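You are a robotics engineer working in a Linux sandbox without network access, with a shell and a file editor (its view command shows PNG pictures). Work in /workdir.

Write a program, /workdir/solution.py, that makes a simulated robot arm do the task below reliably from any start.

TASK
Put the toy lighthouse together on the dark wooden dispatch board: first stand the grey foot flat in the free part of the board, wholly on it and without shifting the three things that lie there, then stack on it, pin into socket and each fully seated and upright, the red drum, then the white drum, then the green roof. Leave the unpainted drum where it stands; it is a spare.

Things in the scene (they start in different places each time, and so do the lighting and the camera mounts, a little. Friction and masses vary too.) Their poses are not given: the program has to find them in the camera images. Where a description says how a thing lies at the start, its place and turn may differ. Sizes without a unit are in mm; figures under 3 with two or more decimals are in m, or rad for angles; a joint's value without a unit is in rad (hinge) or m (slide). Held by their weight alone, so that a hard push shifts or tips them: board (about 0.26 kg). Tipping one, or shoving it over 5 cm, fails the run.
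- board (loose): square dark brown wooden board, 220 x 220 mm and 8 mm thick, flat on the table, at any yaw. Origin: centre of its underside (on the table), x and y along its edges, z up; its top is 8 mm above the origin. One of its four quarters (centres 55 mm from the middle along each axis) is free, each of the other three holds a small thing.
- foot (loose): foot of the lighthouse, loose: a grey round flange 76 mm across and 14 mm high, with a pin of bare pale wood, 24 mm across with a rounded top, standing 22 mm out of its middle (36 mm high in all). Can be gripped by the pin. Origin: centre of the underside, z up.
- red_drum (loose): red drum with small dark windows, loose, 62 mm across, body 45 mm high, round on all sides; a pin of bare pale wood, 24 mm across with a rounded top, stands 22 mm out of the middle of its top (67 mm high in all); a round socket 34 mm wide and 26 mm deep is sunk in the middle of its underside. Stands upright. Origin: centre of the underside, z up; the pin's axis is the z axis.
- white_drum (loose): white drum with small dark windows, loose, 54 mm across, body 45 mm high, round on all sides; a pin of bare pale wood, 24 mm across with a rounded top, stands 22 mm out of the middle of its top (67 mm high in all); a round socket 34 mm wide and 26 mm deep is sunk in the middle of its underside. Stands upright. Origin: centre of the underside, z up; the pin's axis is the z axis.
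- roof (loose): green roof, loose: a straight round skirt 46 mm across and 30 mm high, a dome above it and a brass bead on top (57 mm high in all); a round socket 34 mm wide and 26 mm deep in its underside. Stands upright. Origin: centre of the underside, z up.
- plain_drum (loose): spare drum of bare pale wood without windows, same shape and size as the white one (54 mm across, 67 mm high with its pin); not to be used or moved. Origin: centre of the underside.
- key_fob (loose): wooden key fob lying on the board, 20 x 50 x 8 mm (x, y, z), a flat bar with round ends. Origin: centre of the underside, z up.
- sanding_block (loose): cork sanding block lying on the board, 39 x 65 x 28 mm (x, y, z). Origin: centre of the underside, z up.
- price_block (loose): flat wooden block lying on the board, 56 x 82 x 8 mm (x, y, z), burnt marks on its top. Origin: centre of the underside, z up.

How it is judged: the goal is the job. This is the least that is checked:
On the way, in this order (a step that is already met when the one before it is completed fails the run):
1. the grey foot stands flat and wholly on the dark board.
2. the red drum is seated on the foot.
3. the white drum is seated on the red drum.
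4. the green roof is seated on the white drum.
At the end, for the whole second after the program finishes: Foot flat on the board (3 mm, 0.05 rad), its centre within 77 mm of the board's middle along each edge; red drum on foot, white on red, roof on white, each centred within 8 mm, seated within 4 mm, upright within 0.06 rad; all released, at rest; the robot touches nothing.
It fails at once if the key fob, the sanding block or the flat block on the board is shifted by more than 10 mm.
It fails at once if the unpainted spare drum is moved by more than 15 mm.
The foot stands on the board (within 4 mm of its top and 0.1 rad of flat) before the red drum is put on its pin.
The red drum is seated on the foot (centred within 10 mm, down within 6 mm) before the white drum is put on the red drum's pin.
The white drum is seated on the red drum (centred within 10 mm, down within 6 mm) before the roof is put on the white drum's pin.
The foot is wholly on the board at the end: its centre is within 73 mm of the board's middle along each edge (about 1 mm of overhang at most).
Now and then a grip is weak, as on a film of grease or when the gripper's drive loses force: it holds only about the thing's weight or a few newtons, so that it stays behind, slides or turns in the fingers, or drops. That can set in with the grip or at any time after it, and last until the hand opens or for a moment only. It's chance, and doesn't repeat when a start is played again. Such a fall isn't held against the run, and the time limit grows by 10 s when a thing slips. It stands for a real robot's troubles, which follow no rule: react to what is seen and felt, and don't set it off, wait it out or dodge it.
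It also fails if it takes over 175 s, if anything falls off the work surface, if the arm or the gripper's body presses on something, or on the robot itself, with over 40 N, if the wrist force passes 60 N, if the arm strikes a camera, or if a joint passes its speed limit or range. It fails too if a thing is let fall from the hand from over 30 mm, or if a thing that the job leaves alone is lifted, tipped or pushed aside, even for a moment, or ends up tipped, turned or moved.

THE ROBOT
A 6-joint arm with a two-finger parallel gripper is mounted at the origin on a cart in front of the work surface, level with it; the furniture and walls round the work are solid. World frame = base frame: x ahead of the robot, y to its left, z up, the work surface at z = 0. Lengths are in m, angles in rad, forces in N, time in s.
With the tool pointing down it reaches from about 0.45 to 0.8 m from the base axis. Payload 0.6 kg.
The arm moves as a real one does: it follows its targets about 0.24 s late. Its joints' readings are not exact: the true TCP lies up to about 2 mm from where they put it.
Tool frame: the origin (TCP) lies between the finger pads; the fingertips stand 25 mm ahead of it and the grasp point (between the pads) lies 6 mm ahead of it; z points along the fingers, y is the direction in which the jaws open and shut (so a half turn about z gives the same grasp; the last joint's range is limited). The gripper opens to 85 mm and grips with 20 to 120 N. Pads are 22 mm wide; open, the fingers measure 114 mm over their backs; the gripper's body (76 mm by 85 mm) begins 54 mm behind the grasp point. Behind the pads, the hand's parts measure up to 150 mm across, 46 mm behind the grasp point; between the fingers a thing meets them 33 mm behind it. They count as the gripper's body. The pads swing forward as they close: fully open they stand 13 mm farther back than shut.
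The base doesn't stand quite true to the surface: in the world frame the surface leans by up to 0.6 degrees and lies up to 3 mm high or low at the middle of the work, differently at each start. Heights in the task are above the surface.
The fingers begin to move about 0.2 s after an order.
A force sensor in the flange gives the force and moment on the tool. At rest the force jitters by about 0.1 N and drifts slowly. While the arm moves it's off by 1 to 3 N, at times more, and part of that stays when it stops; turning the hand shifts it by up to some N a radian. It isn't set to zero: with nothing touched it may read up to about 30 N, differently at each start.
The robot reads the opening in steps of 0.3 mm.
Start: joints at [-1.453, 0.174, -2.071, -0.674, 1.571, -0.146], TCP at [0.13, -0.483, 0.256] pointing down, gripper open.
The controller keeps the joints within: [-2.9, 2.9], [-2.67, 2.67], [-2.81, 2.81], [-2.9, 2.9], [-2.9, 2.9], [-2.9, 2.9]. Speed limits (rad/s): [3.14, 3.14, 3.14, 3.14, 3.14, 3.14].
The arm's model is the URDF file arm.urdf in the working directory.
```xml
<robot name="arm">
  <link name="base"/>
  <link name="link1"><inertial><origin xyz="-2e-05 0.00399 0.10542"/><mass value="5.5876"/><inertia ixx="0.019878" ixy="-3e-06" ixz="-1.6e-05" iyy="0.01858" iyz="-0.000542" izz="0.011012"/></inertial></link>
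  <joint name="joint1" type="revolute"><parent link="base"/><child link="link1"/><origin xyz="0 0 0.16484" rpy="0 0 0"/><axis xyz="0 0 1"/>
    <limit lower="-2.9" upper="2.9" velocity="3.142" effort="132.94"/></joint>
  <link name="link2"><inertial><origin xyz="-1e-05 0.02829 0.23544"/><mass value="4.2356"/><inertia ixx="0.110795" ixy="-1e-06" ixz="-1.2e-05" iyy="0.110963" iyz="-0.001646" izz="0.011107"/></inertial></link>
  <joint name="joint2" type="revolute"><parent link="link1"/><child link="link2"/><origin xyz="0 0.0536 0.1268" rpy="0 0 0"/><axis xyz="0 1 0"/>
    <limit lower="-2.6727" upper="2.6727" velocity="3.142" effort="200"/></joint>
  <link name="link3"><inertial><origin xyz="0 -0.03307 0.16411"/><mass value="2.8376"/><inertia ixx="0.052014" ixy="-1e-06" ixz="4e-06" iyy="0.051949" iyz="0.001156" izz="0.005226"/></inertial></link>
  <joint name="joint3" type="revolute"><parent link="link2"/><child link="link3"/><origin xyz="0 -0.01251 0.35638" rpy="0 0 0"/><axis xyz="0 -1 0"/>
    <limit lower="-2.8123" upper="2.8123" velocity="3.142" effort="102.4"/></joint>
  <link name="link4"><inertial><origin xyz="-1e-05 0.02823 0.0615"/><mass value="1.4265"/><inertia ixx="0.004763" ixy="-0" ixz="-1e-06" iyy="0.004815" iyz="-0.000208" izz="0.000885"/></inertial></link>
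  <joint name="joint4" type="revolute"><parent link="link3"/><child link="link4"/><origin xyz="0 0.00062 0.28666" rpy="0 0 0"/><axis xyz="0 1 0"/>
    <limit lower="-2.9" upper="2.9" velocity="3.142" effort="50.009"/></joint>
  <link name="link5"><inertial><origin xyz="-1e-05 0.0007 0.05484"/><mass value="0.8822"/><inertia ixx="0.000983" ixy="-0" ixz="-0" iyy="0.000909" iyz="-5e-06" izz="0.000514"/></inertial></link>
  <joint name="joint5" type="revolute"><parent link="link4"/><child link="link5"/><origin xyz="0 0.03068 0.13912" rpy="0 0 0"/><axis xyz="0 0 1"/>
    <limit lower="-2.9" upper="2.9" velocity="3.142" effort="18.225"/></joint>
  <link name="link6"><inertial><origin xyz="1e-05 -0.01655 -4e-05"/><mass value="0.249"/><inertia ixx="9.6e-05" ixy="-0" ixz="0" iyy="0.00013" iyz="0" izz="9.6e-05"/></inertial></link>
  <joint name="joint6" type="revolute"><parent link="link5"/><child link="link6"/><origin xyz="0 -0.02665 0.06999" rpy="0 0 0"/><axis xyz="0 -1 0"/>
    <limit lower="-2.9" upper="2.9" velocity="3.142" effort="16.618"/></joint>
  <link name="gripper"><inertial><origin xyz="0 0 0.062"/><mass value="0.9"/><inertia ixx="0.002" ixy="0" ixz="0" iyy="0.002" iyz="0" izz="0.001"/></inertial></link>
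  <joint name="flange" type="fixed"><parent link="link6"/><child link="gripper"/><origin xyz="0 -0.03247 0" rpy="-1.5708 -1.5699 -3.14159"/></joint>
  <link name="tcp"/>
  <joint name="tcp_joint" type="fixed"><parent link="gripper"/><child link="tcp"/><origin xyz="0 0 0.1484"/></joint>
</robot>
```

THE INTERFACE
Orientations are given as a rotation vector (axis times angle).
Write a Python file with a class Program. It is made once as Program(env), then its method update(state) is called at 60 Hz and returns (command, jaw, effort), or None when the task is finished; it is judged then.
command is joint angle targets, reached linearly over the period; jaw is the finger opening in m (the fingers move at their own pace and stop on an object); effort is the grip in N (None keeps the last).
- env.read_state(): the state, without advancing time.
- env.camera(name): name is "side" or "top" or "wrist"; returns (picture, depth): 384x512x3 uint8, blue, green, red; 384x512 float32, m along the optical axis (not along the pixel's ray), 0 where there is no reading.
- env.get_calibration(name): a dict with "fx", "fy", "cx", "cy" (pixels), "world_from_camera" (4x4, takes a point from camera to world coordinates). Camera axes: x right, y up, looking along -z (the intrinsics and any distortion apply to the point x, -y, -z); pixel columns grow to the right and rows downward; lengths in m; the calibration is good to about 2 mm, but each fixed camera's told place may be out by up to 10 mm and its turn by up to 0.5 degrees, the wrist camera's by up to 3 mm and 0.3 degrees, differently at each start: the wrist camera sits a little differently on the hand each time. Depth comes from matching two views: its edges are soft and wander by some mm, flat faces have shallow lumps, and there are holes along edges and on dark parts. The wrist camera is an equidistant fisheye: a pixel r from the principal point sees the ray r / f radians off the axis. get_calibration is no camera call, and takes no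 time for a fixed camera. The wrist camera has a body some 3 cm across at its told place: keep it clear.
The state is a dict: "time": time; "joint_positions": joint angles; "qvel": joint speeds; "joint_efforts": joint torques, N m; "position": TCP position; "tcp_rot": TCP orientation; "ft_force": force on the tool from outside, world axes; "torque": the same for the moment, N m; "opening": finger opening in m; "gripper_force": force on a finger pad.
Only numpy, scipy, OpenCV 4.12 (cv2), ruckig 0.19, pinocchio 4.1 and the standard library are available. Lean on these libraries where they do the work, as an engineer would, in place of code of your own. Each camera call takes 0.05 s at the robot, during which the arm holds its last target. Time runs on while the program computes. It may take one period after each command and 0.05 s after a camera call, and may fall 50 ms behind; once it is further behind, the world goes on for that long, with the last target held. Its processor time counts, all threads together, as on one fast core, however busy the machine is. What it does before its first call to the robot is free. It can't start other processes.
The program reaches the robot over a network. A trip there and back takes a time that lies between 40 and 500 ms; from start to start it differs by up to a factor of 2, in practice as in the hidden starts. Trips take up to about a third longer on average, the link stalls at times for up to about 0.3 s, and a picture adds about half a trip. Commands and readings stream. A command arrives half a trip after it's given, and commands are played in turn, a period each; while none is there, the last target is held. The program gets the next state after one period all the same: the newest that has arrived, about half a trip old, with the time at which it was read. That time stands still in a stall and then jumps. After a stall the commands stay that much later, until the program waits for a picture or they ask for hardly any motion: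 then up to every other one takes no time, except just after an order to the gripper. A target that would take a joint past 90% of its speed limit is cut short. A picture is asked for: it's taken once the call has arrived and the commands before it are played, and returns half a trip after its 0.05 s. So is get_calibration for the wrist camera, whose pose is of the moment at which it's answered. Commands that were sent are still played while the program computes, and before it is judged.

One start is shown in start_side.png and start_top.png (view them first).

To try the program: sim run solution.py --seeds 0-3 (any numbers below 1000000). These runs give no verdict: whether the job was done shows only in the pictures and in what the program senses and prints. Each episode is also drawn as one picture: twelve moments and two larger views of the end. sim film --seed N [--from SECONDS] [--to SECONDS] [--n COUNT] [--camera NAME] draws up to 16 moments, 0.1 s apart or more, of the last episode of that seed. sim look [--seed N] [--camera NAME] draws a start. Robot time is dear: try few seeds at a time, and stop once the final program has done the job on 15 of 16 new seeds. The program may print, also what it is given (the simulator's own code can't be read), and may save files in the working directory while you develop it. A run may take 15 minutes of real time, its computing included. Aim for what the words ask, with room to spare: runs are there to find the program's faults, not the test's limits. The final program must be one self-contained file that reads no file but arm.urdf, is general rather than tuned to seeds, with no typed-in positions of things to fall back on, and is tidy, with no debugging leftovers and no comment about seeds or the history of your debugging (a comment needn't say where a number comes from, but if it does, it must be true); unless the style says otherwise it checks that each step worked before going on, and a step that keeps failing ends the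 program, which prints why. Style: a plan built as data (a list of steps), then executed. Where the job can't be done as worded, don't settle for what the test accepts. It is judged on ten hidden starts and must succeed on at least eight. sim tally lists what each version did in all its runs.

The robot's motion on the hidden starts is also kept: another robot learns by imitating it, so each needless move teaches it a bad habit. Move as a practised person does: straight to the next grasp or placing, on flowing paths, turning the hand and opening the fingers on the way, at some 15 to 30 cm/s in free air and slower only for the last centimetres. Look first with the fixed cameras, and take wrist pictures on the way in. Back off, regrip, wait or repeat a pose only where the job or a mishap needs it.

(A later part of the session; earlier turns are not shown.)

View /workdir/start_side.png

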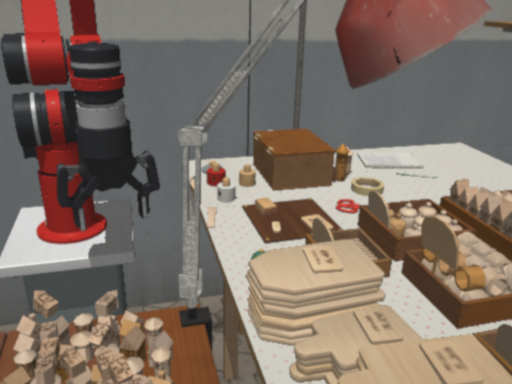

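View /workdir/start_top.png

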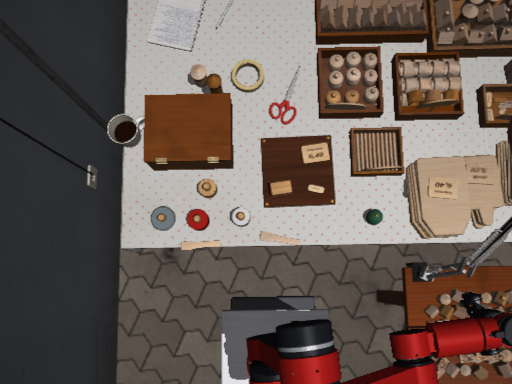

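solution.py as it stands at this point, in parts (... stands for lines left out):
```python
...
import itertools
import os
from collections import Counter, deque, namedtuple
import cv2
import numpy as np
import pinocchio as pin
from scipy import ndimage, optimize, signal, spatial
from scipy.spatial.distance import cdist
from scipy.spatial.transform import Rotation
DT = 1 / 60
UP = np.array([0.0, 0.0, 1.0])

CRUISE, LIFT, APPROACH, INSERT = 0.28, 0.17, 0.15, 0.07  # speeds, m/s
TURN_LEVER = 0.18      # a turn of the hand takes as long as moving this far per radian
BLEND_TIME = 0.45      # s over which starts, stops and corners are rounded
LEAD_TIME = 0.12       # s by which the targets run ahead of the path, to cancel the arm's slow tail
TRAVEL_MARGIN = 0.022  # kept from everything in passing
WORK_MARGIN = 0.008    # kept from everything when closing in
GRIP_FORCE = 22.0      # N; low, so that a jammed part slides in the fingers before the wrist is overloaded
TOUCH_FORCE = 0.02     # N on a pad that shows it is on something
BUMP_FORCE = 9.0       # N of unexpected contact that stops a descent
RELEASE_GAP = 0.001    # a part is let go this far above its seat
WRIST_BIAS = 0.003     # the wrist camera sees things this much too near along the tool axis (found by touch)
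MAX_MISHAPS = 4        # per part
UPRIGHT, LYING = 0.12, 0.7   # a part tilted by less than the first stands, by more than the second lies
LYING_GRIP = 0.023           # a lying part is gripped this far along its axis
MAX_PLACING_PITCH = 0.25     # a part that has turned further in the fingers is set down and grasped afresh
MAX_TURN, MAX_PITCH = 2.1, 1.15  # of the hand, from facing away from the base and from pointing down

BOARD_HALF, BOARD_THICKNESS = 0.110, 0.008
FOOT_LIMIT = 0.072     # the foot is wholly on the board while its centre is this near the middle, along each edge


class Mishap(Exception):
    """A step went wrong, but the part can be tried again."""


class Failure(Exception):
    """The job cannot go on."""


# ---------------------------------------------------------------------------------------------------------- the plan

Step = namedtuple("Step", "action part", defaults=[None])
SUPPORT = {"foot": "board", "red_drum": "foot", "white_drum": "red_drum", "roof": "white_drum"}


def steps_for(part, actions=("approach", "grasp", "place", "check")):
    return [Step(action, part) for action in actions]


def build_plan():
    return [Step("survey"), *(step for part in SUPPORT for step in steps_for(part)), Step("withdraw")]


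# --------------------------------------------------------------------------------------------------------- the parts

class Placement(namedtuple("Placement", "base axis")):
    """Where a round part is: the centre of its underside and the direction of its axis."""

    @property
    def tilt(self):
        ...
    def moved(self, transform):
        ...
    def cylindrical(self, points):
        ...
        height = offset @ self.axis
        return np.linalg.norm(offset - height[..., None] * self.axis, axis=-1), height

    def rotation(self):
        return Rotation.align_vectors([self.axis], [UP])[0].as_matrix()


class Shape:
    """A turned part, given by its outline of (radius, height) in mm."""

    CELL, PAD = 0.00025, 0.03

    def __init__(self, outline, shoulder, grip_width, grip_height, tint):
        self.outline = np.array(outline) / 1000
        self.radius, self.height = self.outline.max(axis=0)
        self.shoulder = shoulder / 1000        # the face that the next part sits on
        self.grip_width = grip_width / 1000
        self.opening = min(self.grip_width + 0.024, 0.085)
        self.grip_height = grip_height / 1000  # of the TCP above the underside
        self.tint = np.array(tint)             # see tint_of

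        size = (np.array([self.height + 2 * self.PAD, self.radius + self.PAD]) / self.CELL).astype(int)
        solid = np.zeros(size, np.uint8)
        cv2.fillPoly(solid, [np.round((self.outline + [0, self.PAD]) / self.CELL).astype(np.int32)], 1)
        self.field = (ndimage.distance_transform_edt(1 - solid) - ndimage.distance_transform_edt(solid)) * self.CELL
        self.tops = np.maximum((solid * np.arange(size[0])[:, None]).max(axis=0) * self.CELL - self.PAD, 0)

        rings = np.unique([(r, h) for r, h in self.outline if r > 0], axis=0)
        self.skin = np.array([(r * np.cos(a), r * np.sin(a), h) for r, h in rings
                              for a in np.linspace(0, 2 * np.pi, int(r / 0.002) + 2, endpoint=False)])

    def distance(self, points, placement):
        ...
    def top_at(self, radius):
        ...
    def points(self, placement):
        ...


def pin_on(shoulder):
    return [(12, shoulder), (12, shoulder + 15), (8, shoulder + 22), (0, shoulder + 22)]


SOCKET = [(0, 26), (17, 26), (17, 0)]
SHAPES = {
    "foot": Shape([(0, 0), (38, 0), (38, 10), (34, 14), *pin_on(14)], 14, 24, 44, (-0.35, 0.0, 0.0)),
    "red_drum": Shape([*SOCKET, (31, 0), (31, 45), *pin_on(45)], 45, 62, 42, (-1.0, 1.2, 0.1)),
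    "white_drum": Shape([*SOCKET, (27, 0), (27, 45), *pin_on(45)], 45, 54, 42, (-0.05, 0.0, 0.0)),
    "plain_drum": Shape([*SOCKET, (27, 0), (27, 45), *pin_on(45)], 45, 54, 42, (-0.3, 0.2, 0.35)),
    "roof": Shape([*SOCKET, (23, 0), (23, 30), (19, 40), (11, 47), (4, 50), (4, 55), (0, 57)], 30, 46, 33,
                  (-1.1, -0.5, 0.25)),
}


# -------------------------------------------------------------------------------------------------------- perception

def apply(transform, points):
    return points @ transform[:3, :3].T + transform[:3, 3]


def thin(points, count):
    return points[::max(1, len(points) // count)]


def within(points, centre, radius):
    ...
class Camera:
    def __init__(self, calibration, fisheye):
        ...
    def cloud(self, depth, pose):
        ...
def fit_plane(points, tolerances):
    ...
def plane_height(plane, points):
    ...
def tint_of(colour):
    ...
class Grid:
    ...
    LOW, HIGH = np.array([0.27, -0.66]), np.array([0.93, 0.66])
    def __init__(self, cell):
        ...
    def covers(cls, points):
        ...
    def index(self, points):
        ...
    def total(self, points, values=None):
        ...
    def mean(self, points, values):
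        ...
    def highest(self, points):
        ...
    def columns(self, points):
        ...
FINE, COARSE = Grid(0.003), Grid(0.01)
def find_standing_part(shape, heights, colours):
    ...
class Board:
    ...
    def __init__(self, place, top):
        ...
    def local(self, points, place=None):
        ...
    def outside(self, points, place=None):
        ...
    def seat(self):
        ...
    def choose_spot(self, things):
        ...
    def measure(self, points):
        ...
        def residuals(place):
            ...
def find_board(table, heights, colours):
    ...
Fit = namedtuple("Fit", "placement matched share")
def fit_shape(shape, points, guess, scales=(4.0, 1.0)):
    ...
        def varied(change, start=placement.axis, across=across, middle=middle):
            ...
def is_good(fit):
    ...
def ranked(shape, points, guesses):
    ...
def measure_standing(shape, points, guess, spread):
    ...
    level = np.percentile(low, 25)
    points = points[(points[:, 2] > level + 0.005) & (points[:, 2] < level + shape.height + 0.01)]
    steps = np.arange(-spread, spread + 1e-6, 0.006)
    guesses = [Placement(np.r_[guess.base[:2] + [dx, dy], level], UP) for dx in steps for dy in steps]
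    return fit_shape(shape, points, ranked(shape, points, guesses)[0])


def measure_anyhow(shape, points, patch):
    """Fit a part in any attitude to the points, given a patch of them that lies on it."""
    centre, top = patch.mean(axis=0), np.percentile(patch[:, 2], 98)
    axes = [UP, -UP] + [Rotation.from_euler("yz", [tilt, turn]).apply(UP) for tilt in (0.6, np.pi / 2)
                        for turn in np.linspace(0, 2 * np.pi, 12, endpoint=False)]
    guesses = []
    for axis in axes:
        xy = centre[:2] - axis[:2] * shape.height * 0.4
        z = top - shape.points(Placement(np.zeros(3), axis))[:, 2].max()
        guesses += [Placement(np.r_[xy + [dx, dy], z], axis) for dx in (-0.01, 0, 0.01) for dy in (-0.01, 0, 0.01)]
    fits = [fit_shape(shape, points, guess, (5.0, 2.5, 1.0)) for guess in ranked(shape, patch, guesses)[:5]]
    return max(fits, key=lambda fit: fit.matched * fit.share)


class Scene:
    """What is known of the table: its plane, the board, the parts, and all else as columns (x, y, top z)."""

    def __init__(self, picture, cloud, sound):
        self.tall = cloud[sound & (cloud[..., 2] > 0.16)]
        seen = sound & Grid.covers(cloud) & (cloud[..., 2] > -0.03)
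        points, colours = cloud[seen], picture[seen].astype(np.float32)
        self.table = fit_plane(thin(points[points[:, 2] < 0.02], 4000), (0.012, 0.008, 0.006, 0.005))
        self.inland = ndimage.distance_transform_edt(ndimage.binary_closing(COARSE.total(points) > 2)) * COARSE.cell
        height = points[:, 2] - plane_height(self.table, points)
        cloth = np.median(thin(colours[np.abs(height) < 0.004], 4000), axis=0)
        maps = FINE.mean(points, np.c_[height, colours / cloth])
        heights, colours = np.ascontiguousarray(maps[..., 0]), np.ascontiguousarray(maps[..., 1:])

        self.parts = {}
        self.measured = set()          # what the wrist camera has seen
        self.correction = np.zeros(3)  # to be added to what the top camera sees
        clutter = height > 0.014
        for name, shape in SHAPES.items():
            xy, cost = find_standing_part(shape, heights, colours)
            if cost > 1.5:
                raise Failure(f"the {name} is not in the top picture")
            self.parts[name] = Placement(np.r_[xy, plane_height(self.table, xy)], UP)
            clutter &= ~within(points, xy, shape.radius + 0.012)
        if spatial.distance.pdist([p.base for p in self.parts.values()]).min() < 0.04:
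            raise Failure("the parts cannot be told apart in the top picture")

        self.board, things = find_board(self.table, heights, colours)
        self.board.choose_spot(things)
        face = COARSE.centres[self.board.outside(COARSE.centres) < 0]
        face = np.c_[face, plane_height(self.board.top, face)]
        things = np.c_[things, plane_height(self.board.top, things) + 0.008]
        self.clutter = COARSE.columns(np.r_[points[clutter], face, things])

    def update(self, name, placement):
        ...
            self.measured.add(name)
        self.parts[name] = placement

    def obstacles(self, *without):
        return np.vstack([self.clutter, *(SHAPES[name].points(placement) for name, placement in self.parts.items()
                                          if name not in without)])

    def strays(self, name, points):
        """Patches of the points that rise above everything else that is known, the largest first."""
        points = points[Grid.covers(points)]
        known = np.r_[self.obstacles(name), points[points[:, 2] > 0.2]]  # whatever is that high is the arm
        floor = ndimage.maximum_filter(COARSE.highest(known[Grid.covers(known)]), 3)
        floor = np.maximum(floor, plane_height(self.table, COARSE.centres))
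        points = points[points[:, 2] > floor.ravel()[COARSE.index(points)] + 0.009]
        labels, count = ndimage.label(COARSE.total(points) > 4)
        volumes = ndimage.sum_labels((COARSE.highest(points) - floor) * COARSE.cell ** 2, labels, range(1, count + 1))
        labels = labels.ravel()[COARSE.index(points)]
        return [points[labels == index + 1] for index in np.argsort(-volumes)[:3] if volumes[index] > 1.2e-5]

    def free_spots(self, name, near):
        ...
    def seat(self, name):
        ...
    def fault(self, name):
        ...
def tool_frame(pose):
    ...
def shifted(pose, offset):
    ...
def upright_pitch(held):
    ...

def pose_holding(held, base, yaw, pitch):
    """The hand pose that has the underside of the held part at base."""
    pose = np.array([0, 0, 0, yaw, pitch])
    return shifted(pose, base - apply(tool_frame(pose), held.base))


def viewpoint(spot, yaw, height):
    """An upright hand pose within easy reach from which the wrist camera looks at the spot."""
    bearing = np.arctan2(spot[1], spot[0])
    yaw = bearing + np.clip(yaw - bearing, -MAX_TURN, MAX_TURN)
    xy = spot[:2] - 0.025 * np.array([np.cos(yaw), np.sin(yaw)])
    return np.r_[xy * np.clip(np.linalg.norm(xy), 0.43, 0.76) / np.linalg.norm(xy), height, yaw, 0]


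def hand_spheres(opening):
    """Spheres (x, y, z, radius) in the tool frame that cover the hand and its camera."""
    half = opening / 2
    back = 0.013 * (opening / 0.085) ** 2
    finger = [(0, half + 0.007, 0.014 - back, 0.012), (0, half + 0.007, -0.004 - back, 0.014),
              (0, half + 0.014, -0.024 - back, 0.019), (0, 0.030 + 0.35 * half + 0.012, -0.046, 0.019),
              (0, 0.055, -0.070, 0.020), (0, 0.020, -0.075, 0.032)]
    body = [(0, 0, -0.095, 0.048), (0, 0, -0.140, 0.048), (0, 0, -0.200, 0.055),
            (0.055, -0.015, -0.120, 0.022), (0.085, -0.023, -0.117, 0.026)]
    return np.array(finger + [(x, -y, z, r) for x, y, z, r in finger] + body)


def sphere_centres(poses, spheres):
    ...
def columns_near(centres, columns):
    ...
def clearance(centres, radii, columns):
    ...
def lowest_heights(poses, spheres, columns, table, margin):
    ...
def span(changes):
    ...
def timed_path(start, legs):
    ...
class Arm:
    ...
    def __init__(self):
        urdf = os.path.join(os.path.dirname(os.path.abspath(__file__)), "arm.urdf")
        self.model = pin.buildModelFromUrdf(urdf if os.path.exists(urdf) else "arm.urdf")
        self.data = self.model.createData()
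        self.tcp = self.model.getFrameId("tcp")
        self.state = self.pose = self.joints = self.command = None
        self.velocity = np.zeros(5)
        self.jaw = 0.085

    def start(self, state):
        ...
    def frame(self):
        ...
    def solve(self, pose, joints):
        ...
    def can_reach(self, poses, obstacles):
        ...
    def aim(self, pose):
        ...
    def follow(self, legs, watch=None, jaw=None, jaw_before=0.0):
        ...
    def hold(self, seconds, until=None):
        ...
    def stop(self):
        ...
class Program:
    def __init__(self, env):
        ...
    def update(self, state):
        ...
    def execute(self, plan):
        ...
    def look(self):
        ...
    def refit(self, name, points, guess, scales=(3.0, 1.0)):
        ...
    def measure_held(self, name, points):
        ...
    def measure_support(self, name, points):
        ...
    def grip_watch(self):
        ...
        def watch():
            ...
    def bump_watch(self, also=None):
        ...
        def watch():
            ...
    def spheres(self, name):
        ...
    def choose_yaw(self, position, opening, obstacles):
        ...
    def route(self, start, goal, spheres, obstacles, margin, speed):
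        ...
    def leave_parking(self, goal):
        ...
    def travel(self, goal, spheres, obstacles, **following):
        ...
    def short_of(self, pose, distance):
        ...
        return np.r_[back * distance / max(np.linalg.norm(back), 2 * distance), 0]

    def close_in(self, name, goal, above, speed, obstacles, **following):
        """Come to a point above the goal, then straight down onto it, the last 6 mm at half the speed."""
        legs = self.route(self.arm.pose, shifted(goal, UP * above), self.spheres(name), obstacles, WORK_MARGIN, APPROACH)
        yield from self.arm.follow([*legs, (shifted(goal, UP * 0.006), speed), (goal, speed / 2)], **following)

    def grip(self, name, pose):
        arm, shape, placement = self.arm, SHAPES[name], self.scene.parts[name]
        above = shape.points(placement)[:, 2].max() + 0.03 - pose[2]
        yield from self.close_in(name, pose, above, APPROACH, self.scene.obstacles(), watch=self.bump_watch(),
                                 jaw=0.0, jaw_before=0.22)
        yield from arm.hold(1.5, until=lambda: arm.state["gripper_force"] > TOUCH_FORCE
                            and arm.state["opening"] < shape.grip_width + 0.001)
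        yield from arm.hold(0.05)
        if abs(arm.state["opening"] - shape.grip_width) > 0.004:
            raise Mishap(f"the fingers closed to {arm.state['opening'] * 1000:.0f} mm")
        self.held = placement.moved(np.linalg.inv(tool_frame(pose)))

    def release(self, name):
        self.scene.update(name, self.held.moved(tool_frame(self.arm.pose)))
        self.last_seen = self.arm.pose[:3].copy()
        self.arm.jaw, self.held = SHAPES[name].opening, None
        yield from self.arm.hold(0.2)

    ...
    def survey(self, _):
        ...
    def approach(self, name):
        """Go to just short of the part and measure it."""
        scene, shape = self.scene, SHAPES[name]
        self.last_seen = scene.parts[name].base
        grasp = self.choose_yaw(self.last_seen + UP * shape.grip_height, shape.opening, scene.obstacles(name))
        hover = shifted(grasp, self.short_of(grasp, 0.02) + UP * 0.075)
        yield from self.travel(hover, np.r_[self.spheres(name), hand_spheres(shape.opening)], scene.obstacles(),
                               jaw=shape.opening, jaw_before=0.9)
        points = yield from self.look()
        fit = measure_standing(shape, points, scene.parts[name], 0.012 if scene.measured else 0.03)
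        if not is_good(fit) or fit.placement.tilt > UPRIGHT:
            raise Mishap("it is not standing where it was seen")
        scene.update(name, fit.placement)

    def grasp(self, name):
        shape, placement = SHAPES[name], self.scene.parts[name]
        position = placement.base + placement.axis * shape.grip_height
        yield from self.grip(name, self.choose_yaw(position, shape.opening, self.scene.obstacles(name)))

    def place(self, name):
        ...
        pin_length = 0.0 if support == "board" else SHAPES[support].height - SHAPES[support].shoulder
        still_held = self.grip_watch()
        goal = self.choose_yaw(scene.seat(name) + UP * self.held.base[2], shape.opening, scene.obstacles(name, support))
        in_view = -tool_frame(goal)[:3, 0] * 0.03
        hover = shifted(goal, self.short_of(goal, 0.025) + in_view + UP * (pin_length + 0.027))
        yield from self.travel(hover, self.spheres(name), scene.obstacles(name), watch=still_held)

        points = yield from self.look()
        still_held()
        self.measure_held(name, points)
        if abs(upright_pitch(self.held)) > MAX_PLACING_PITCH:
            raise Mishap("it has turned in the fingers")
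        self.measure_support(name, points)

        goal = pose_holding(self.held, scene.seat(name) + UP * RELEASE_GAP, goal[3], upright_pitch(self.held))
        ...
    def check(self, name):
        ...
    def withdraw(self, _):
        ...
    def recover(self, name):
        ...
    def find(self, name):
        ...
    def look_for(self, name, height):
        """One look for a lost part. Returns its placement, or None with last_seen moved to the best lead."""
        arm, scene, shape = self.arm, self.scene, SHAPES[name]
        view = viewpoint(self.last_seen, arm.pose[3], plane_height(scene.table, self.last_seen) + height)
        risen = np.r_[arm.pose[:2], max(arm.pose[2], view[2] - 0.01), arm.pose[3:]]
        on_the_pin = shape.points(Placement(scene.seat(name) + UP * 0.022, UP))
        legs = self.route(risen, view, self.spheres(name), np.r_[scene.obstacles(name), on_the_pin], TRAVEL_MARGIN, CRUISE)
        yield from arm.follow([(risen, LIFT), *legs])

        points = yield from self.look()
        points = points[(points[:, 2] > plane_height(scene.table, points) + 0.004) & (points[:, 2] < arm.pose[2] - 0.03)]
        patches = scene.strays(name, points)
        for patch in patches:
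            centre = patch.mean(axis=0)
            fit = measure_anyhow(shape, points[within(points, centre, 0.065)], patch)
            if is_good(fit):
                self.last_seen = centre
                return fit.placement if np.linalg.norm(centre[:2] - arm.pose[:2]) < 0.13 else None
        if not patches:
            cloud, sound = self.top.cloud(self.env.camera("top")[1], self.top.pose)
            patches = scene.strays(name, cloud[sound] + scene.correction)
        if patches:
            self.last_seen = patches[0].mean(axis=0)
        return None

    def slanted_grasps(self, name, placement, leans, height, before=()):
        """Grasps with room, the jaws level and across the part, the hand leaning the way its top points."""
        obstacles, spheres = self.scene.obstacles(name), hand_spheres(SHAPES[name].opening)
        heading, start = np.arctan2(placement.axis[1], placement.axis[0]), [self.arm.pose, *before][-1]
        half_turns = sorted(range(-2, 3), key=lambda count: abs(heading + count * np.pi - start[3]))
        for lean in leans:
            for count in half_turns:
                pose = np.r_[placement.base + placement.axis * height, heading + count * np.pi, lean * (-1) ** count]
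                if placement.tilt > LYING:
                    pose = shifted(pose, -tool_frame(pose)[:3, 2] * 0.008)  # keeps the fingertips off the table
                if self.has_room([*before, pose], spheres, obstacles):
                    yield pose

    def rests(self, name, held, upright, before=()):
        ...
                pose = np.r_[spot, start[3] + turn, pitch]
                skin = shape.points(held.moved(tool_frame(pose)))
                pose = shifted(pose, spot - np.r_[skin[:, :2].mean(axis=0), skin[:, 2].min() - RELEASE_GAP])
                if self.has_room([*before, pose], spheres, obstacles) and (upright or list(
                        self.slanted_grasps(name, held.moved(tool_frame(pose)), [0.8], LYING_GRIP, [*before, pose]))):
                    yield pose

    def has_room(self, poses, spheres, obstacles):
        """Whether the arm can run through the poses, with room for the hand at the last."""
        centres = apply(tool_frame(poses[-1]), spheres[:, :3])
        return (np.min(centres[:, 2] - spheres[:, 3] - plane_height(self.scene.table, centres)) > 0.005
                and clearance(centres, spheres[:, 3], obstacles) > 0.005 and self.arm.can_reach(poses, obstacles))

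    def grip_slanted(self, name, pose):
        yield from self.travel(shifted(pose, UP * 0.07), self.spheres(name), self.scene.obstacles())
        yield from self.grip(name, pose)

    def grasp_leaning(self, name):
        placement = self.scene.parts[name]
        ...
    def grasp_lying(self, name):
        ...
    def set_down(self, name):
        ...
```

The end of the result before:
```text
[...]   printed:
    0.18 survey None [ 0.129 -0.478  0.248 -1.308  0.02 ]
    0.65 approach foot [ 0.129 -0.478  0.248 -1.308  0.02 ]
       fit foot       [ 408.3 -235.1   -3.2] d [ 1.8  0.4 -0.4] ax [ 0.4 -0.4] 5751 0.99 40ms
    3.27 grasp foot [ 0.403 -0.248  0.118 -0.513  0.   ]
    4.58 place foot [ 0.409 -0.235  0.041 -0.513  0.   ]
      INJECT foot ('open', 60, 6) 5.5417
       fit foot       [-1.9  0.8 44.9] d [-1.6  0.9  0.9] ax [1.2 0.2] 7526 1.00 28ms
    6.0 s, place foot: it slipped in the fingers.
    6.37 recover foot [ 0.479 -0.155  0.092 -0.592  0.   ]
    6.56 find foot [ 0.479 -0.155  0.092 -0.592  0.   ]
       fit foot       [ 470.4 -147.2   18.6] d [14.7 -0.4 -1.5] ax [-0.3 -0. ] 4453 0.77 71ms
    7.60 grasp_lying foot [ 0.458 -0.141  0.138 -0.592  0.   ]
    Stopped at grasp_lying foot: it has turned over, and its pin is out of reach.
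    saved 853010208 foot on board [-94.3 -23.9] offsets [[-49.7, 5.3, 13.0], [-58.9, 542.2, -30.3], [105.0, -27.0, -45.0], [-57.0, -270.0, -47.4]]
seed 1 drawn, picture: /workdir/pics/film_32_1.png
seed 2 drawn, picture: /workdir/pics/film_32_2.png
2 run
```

```bash
cd /workdir; python3 - <<'E'
import pickle,cv2,numpy as np
a=pickle.load(open('runs/951354827.pkl','rb')); b=pickle.load(open('runs/853010208.pkl','rb'))
cv2.imwrite('pics/w.png',np.hstack([a['pics'][-1][1][0],b['pics'][-2][1][0],b['pics'][-1][1][0]]))
E
```

View /workdir/pics/w.png

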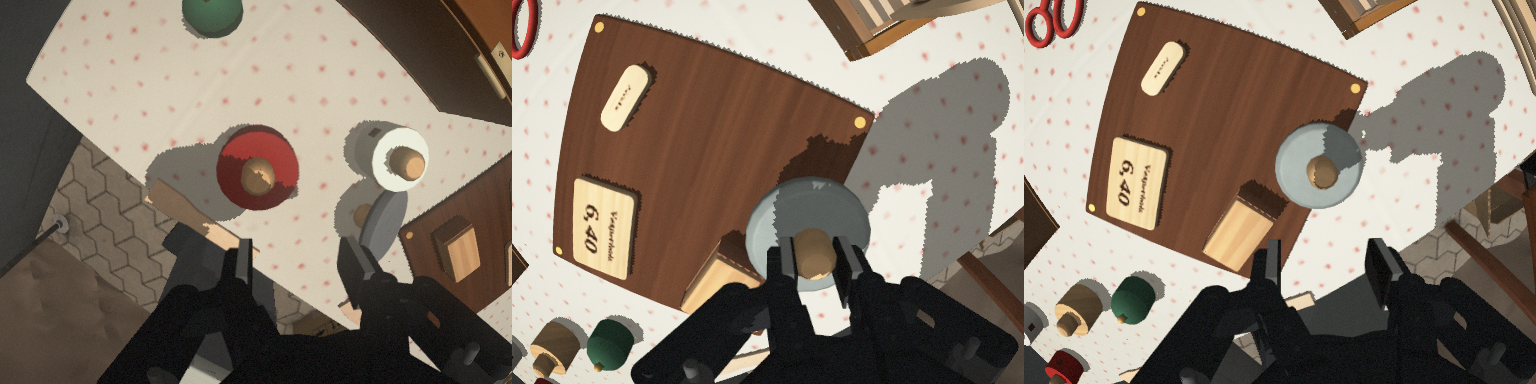

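```bash
cd /workdir; cat > replay.py <<'E'
import sys,pickle,numpy as np,cv2,importlib
np.set_printoptions(precision=3,suppress=True,linewidth=170)
import solution as S
class Env:
    def __init__(s,d): s.d=d; s.i=0; s.st=d['log'][0][0]
    def get_calibration(s,n):
        c=dict(s.d['cal'][n])
        if n=='wrist':
            m=s.d['mount'].copy(); m[2,3]-=S.WRIST_BIAS
            c['world_from_camera']=S.pin.SE3(S.pin.exp3(s.st['tcp_rot']),s.st['position']).homogeneous@m
        return c
    def read_state(s): return s.st
    def camera(s,n):
        p=s.d['pics'][s.i]; s.i+=1; assert p[0]==n; s.st=p[2]; return p[1]
def replay(f,cls=S.Program):
    d=pickle.load(open(f'runs/{f}.pkl','rb')); p=cls(Env(d))
    for l in d['log']:
        if p.update(l[0]) is None: break
    return p
E
cat > t12.py <<'E'
from replay import *
o=S.measure_anyhow
def m(shape,points,patch):
    print(len(points),len(patch),np.percentile(patch[:,2],[2,50,90,98,100]),patch.mean(0))
    f=o(shape,points,patch); print(f); return f
S.measure_anyhow=m
p=replay(853010208); replay(951354827)
c=p.scene.clutter; print(c[S.within(c,np.array([0.47,-0.147]),0.025)])
E
python3 t12.py
```

```text
6.0 s, place foot: it slipped in the fingers.
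8620 829 [0.015 0.018 0.019 0.02  0.021] [ 0.446 -0.157  0.018]
Fit(placement=Placement(base=array([ 0.473, -0.156,  0.018]), axis=array([-0.01,  0.  , -1.  ])), matched=np.int64(4742), share=np.float64(0.825126152775361))
Stopped at grasp_lying foot: it has turned over, and its pin is out of reach.
8.0 s, place foot: it slipped in the fingers.
3758 1337 [0.011 0.037 0.054 0.056 0.057] [0.457 0.109 0.036]
Fit(placement=Placement(base=array([0.459, 0.106, 0.021]), axis=array([ 0.358, -0.563,  0.745])), matched=np.int64(1613), share=np.float64(0.8809393773894046))
Stopped at grasp_lying foot: it has turned over, and its pin is out of reach.
[[ 0.455 -0.145  0.006]
 [ 0.455 -0.135  0.006]
 [ 0.465 -0.155  0.013]
 [ 0.465 -0.145  0.006]
 [ 0.465 -0.135  0.006]
 [ 0.465 -0.125  0.006]
 [ 0.475 -0.165  0.013]
 [ 0.475 -0.155  0.006]
 [ 0.475 -0.145  0.013]
 [ 0.475 -0.135  0.006]
 [ 0.475 -0.125  0.006]
 [ 0.485 -0.165  0.006]
 [ 0.485 -0.155  0.012]
 [ 0.485 -0.145  0.012]
 [ 0.485 -0.135  0.012]
 [ 0.495 -0.145  0.006]]
```

```bash
cd /workdir; python3 - <<'E'
exec(open('ed.py').read())
between("def measure_anyhow(","class Scene:",'''def seen_through(shape, placement, sight):
    """The share of the part that the camera looks through, which shows that it cannot be placed so."""
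    core = shape.skin * [0.8, 0.8, 0.9] + [0, 0, 0.05 * shape.height]
    rays = core @ placement.rotation().T + placement.base - sight.eye
    ranges = np.linalg.norm(rays, axis=1)
    miss, nearest = sight.directions.query(rays / ranges[:, None])
    return np.mean((miss < 0.01) & (sight.ranges[nearest] > ranges + 0.005))


class Sight:
    """The directions and ranges of a picture's points from the camera."""

    def __init__(self, points, eye):
        self.eye, self.ranges = eye, np.linalg.norm(points - eye, axis=1)
        self.directions = spatial.KDTree((points - eye) / self.ranges[:, None], balanced_tree=False)


def measure_anyhow(shape, points, patch, sight):
    """Fit a part in any attitude to the points, given a patch of them that lies on it."""
    centre, top = patch.mean(axis=0), np.percentile(patch[:, 2], 99)
    axes = [UP, -UP] + [Rotation.from_euler("yz", [tilt, turn]).apply(UP) for tilt in (0.6, np.pi / 2, 2.45)
                        for turn in np.linspace(0, 2 * np.pi, 12, endpoint=False)]
    offsets = [np.array([dx, dy, 0]) for dx in (-0.01, 0, 0.01) for dy in (-0.01, 0, 0.01)]
    guesses = []
    for axis in axes:
        rise = shape.points(Placement(np.zeros(3), axis))[:, 2].max()
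        base = np.r_[centre[:2] - axis[:2] * shape.shoulder * 0.6, top - rise]
        guesses.append(ranked(shape, patch, [Placement(base + offset, axis) for offset in offsets])[0])
    fits = [fit_shape(shape, points, guess, (5.0, 2.5, 1.0)) for guess in ranked(shape, patch, guesses)[:6]]
    best = max(fits, key=lambda fit: fit.matched).placement
    fits.append(fit_shape(shape, points, Placement(best.base + best.axis * shape.shoulder, -best.axis)))
    return max((fit for fit in fits if seen_through(shape, fit.placement, sight) < 0.07),
               key=lambda fit: fit.matched * fit.share, default=Fit(best, 0, 0.0))


''')
rep('''        self.board.choose_spot(things)
''','''        self.board.choose_spot(things)
        clutter &= (self.board.outside(points) > 0.006) | (height > 0.024)
''')
rep("        clutter = height > 0.014\n","        clutter = (height > 0.013) & (heights.ravel()[FINE.index(points)] > 0.010)\n")
rep("    def strays(self",'''    def ground(self, points):
        """The height of the table, or of the board, under the points."""
        return plane_height(self.table, points) + BOARD_THICKNESS * (self.board.outside(points) < 0.004)

    def strays(self''')
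rep('''        points = yield from self.look()
        points = points[(points[:, 2] > plane_height(scene.table, points) + 0.004) & (points[:, 2] < arm.pose[2] - 0.03)]
''','''        seen = yield from self.look()
        points = seen[(seen[:, 2] > scene.ground(seen) + 0.004) & (seen[:, 2] < arm.pose[2] - 0.03)]
''')
rep('''            fit = measure_anyhow(shape, points[within(points, centre, 0.065)], patch)
''','''            sight = Sight(seen[within(seen, centre, 0.12)], (arm.frame() @ self.mount)[:3, 3])
            fit = measure_anyhow(shape, points[within(points, centre, 0.065)], patch, sight)
''')

# grips
between("class Shape:","        size = (np.array",'''class Grip(namedtuple("Grip", "width height")):
    """The width between the pads, and how far along the part's axis the TCP goes."""

    @property
    def opening(self):
        return min(self.width + 0.024, MAX_OPENING)


class Shape:
    """A turned part. Its outline of (radius, height), its shoulder and its grips are given in mm."""

    CELL, PAD = 0.00025, 0.03

    def __init__(self, outline, shoulder, grip, fallen_grip, tint):
        self.outline = np.array(outline) / 1000
        self.radius, self.height = self.outline.max(axis=0)
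        self.shoulder = shoulder / 1000  # the top of the body, where the next part sits
        self.grip, self.fallen_grip = Grip(*np.divide(grip, 1000)), Grip(*np.divide(fallen_grip, 1000))
        self.safe_tilt = 0.42 * np.arctan2(self.radius, 0.6 * self.shoulder)  # from which it rocks back upright
        self.tint = np.array(tint)  # see tint_of

''')
between("SHAPES = {","# ------------",'''SHAPES = {
    "foot": Shape([(0, 0), (38, 0), (38, 10), (34, 14), *pin_on(14)], shoulder=14,
                  grip=(24, 44), fallen_grip=(76, 6), tint=(-0.35, 0.0, 0.0)),
    "red_drum": Shape([*SOCKET, (31, 0), (31, 45), *pin_on(45)], shoulder=45,
                      grip=(62, 42), fallen_grip=(62, 23), tint=(-1.0, 1.2, 0.1)),
    "white_drum": Shape([*SOCKET, (27, 0), (27, 45), *pin_on(45)], shoulder=45,
                        grip=(54, 42), fallen_grip=(54, 23), tint=(-0.05, 0.0, 0.0)),
    "plain_drum": Shape([*SOCKET, (27, 0), (27, 45), *pin_on(45)], shoulder=45,
                        grip=(54, 42), fallen_grip=(54, 23), tint=(-0.3, 0.2, 0.35)),
    "roof": Shape([*SOCKET, (23, 0), (23, 30), (19, 40), (11, 47), (4, 50), (4, 55), (0, 57)], shoulder=30,
                  grip=(46, 33), fallen_grip=(46, 21), tint=(-1.1, -0.5, 0.25)),
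}


''')
rep("LYING_GRIP = 0.023           # a lying part is gripped this far along its axis\n","")
rep("GRIP_FORCE = 22.0 ","MAX_OPENING = 0.085\nGRIP_FORCE = 22.0 ")
rep("self.jaw = 0.085","self.jaw = MAX_OPENING"); rep("(opening / 0.085)","(opening / MAX_OPENING)")
between("    def grip(self","    def release(",'''    def take(self, name, pose, grip):
        """Come down to the pose and close the fingers on the part."""
        arm, placement = self.arm, self.scene.parts[name]
        above = SHAPES[name].points(placement)[:, 2].max() + 0.03 - pose[2]
        arm.jaw = grip.opening
        yield from self.close_in(name, pose, above, APPROACH, self.scene.obstacles(), watch=self.bump_watch(),
                                 jaw=0.0, jaw_before=0.22)
        yield from arm.hold(1.5, until=lambda: arm.state["gripper_force"] > TOUCH_FORCE
                            and arm.state["opening"] < grip.width + 0.001)
        yield from arm.hold(0.05)
        if abs(arm.state["opening"] - grip.width) > 0.004:
            raise Mishap(f"the fingers closed to {arm.state['opening'] * 1000:.0f} mm")
        self.held = placement.moved(np.linalg.inv(tool_frame(pose)))

''')
rep("self.arm.jaw, self.held = SHAPES[name].opening, None","self.arm.jaw, self.held = Grip(self.arm.state[\"opening\"], 0).opening, None")
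rep("yield from self.grip(name, self.choose_yaw(position, shape.opening, self.scene.obstacles(name)))","yield from self.take(name, self.choose_yaw(position, shape.opening, self.scene.obstacles(name)), shape.grip)")
between("    def slanted_grasps(","    def has_room(",'''    def slanted_grasps(self, name, placement, leans, grip, before=()):
        """Grasps with room, the jaws level and across the part, the hand leaning the way its top points."""
        obstacles, spheres = self.scene.obstacles(name), hand_spheres(grip.opening)
        heading, start = np.arctan2(placement.axis[1], placement.axis[0]), [self.arm.pose, *before][-1]
        half_turns = sorted(range(-2, 3), key=lambda count: abs(heading + count * np.pi - start[3]))
        for lean, count in itertools.product(leans, half_turns):
            pose = np.r_[placement.base + placement.axis * grip.height, heading + count * np.pi, lean * (-1) ** count]
            if placement.tilt > LYING:
                pose = shifted(pose, -tool_frame(pose)[:3, 2] * 0.006)  # keeps the fingertips off the table
            if self.has_room([*before, pose], spheres, obstacles):
                yield pose

    def rests(self, name, held, upright, before=()):
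        """Poses with room that stand the held part on the table, or else lay it there ready to be stood up."""
        shape, obstacles = SHAPES[name], self.scene.obstacles(name)
        start, spheres = [self.arm.pose, *before][-1], hand_spheres(shape.fallen_grip.opening)
        wanted = upright_pitch(held)
        if not upright:
            wanted -= np.copysign(np.pi / 2, wanted)
        pitch = np.clip(wanted, -MAX_PITCH, MAX_PITCH)
        if abs(wanted - pitch) > shape.safe_tilt or (name == "foot" and not upright):
            return
        for spot in self.scene.free_spots(name, start)[:8]:
            for turn in sorted(np.arange(-3.2, 3.3, 0.4), key=abs):
                pose = resting_pose(shape, held, spot, start[3] + turn, pitch)
                if not self.has_room([*before, pose], spheres, obstacles):
                    continue
                laid = held.moved(tool_frame(pose))
                if upright or list(self.slanted_grasps(name, laid, [0.8], shape.fallen_grip, [*before, pose])):
                    yield pose

''')
rep("def viewpoint(",'''def resting_pose(shape, held, spot, yaw, pitch):
    """The hand pose that has the held part over the spot, as low as the part and the fingertips allow."""
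    pose = np.array([0, 0, 0, yaw, pitch])
    skin, fingers = shape.points(held.moved(tool_frame(pose))), hand_spheres(shape.fallen_grip.width)[:2]
    lowest = min(skin[:, 2].min() - 2 * RELEASE_GAP,
                 np.min(apply(tool_frame(pose), fingers[:, :3])[:, 2] - fingers[:, 3]) - 0.007)
    return shifted(pose, spot - np.r_[skin[:, :2].mean(axis=0), lowest])


def viewpoint(''')
between("    def grip_slanted(",None,'''    def take_slanted(self, name, pose, grip):
        self.arm.jaw = grip.opening
        yield from self.travel(shifted(pose, UP * 0.07), self.spheres(name), self.scene.obstacles())
        yield from self.take(name, pose, grip)

    def grasp_leaning(self, name):
        placement, grip = self.scene.parts[name], SHAPES[name].grip
        pose = next(self.slanted_grasps(name, placement, (placement.tilt, placement.tilt / 2, 0.0), grip), None)
        yield from self.grasp(name) if pose is None else self.take_slanted(name, pose, grip)

    def grasp_lying(self, name):
        """Grasp a fallen part so that it can be stood up, or failing that so that it can be laid down better."""
        placement, grip = self.scene.parts[name], SHAPES[name].fallen_grip
        for upright, leans in ((True, (0.8, 0.6, 1.0, 0.4, 0.15)), (False, (0.0, 0.4, 0.8, -0.4))):
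            for pose in self.slanted_grasps(name, placement, leans, grip):
                held = placement.moved(np.linalg.inv(tool_frame(pose)))
                if next(self.rests(name, held, upright, [pose]), None) is not None:
                    return (yield from self.take_slanted(name, pose, grip))
        raise Failure("it lies where the hand has no room to stand it up")

    def set_down(self, name):
        """Put the held part on a free piece of table, to be grasped afresh."""
        still_held, scene = self.grip_watch(), self.scene
        goal = next(itertools.chain(self.rests(name, self.held, True), self.rests(name, self.held, False)), None)
        if goal is None:
            raise Failure("there is no room to set it down")
        spot = SHAPES[name].points(self.held.moved(tool_frame(goal))).mean(axis=0)
        yield from self.travel(shifted(goal, UP * 0.03), self.spheres(name), scene.obstacles(name), watch=still_held)

        points = yield from self.look()
        still_held()
        self.measure_held(name, points)
        offsets = (points[:, 2] - plane_height(scene.table, points))[within(points, spot, 0.1)]
        spot[2] = plane_height(scene.table, spot) + np.median(np.r_[0, offsets[np.abs(offsets) < 0.007]])

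        yield from self.close_in(name, resting_pose(SHAPES[name], self.held, spot, *goal[3:]), 0.015, INSERT,
                                 scene.obstacles(name), watch=self.bump_watch(still_held))
        yield from self.release(name)
        yield from self.arm.hold(0.3)
''')
s=s.replace("shape.opening","shape.grip.opening").replace("shape.grip_height","shape.grip.height").replace("shape.grip_width","shape.grip.width")
save()
E
cat > t12.py <<'E'
from replay import *
import time
o=S.measure_anyhow; st=S.seen_through
def m(shape,points,patch,sight):
    t=time.time(); f=o(shape,points,patch,sight); print(len(points),len(patch),f,time.time()-t); return f
def s2(shape,pl,sight): r=st(shape,pl,sight); print('    ',pl,r); return r
S.measure_anyhow=m; S.seen_through=s2
class P(S.Program):
    def take(s,name,pose,grip): print('take',pose,grip,time.time()-s.t); raise S.Failure('x'); yield
    def take_slanted(s,*a): return s.take(*a)
    def find(s,name):
        r=yield from super().find(name); s.t=time.time(); s.__class__.take=P.take2; print(r); return r
P.take2=P.take
for f in (853010208,951354827):
    P.take=S.Program.take; replay(f,P)
E
python3 t12.py; grep -n "grip_width\|grip_height\|\]\.opening" solution.py
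```

```text
6.0 s, place foot: it slipped in the fingers.
8.0 s, place foot: it slipped in the fingers.
     Placement(base=array([0.463, 0.098, 0.032]), axis=array([-0.357,  0.559, -0.748])) 0.0
     Placement(base=array([0.459, 0.106, 0.021]), axis=array([ 0.357, -0.563,  0.745])) 0.1686746987951807
     Placement(base=array([0.468, 0.125, 0.022]), axis=array([-0.246, -0.178,  0.953])) 0.5421686746987951
     Placement(base=array([0.476, 0.111, 0.035]), axis=array([-0.359,  0.551, -0.754])) 0.25301204819277107
     Placement(base=array([0.469, 0.12 , 0.026]), axis=array([ 0.359, -0.536,  0.764])) 0.30120481927710846
     Placement(base=array([0.456, 0.119, 0.019]), axis=array([0.166, 0.13 , 0.978])) 0.4578313253012048
     Placement(base=array([0.459, 0.106, 0.021]), axis=array([ 0.358, -0.563,  0.745])) 0.1686746987951807
3351 1349 Fit(placement=Placement(base=array([0.463, 0.098, 0.032]), axis=array([-0.357,  0.559, -0.748])), matched=np.int64(2023), share=np.float64(0.9782398452611218)) 0.3611104488372803
[Step(action='grasp_lying', part='foot'), Step(action='set_down', part='foot'), Step(action='find', part='foot')]
Stopped at grasp_lying foot: it lies where the hand has no room to stand it up.
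```

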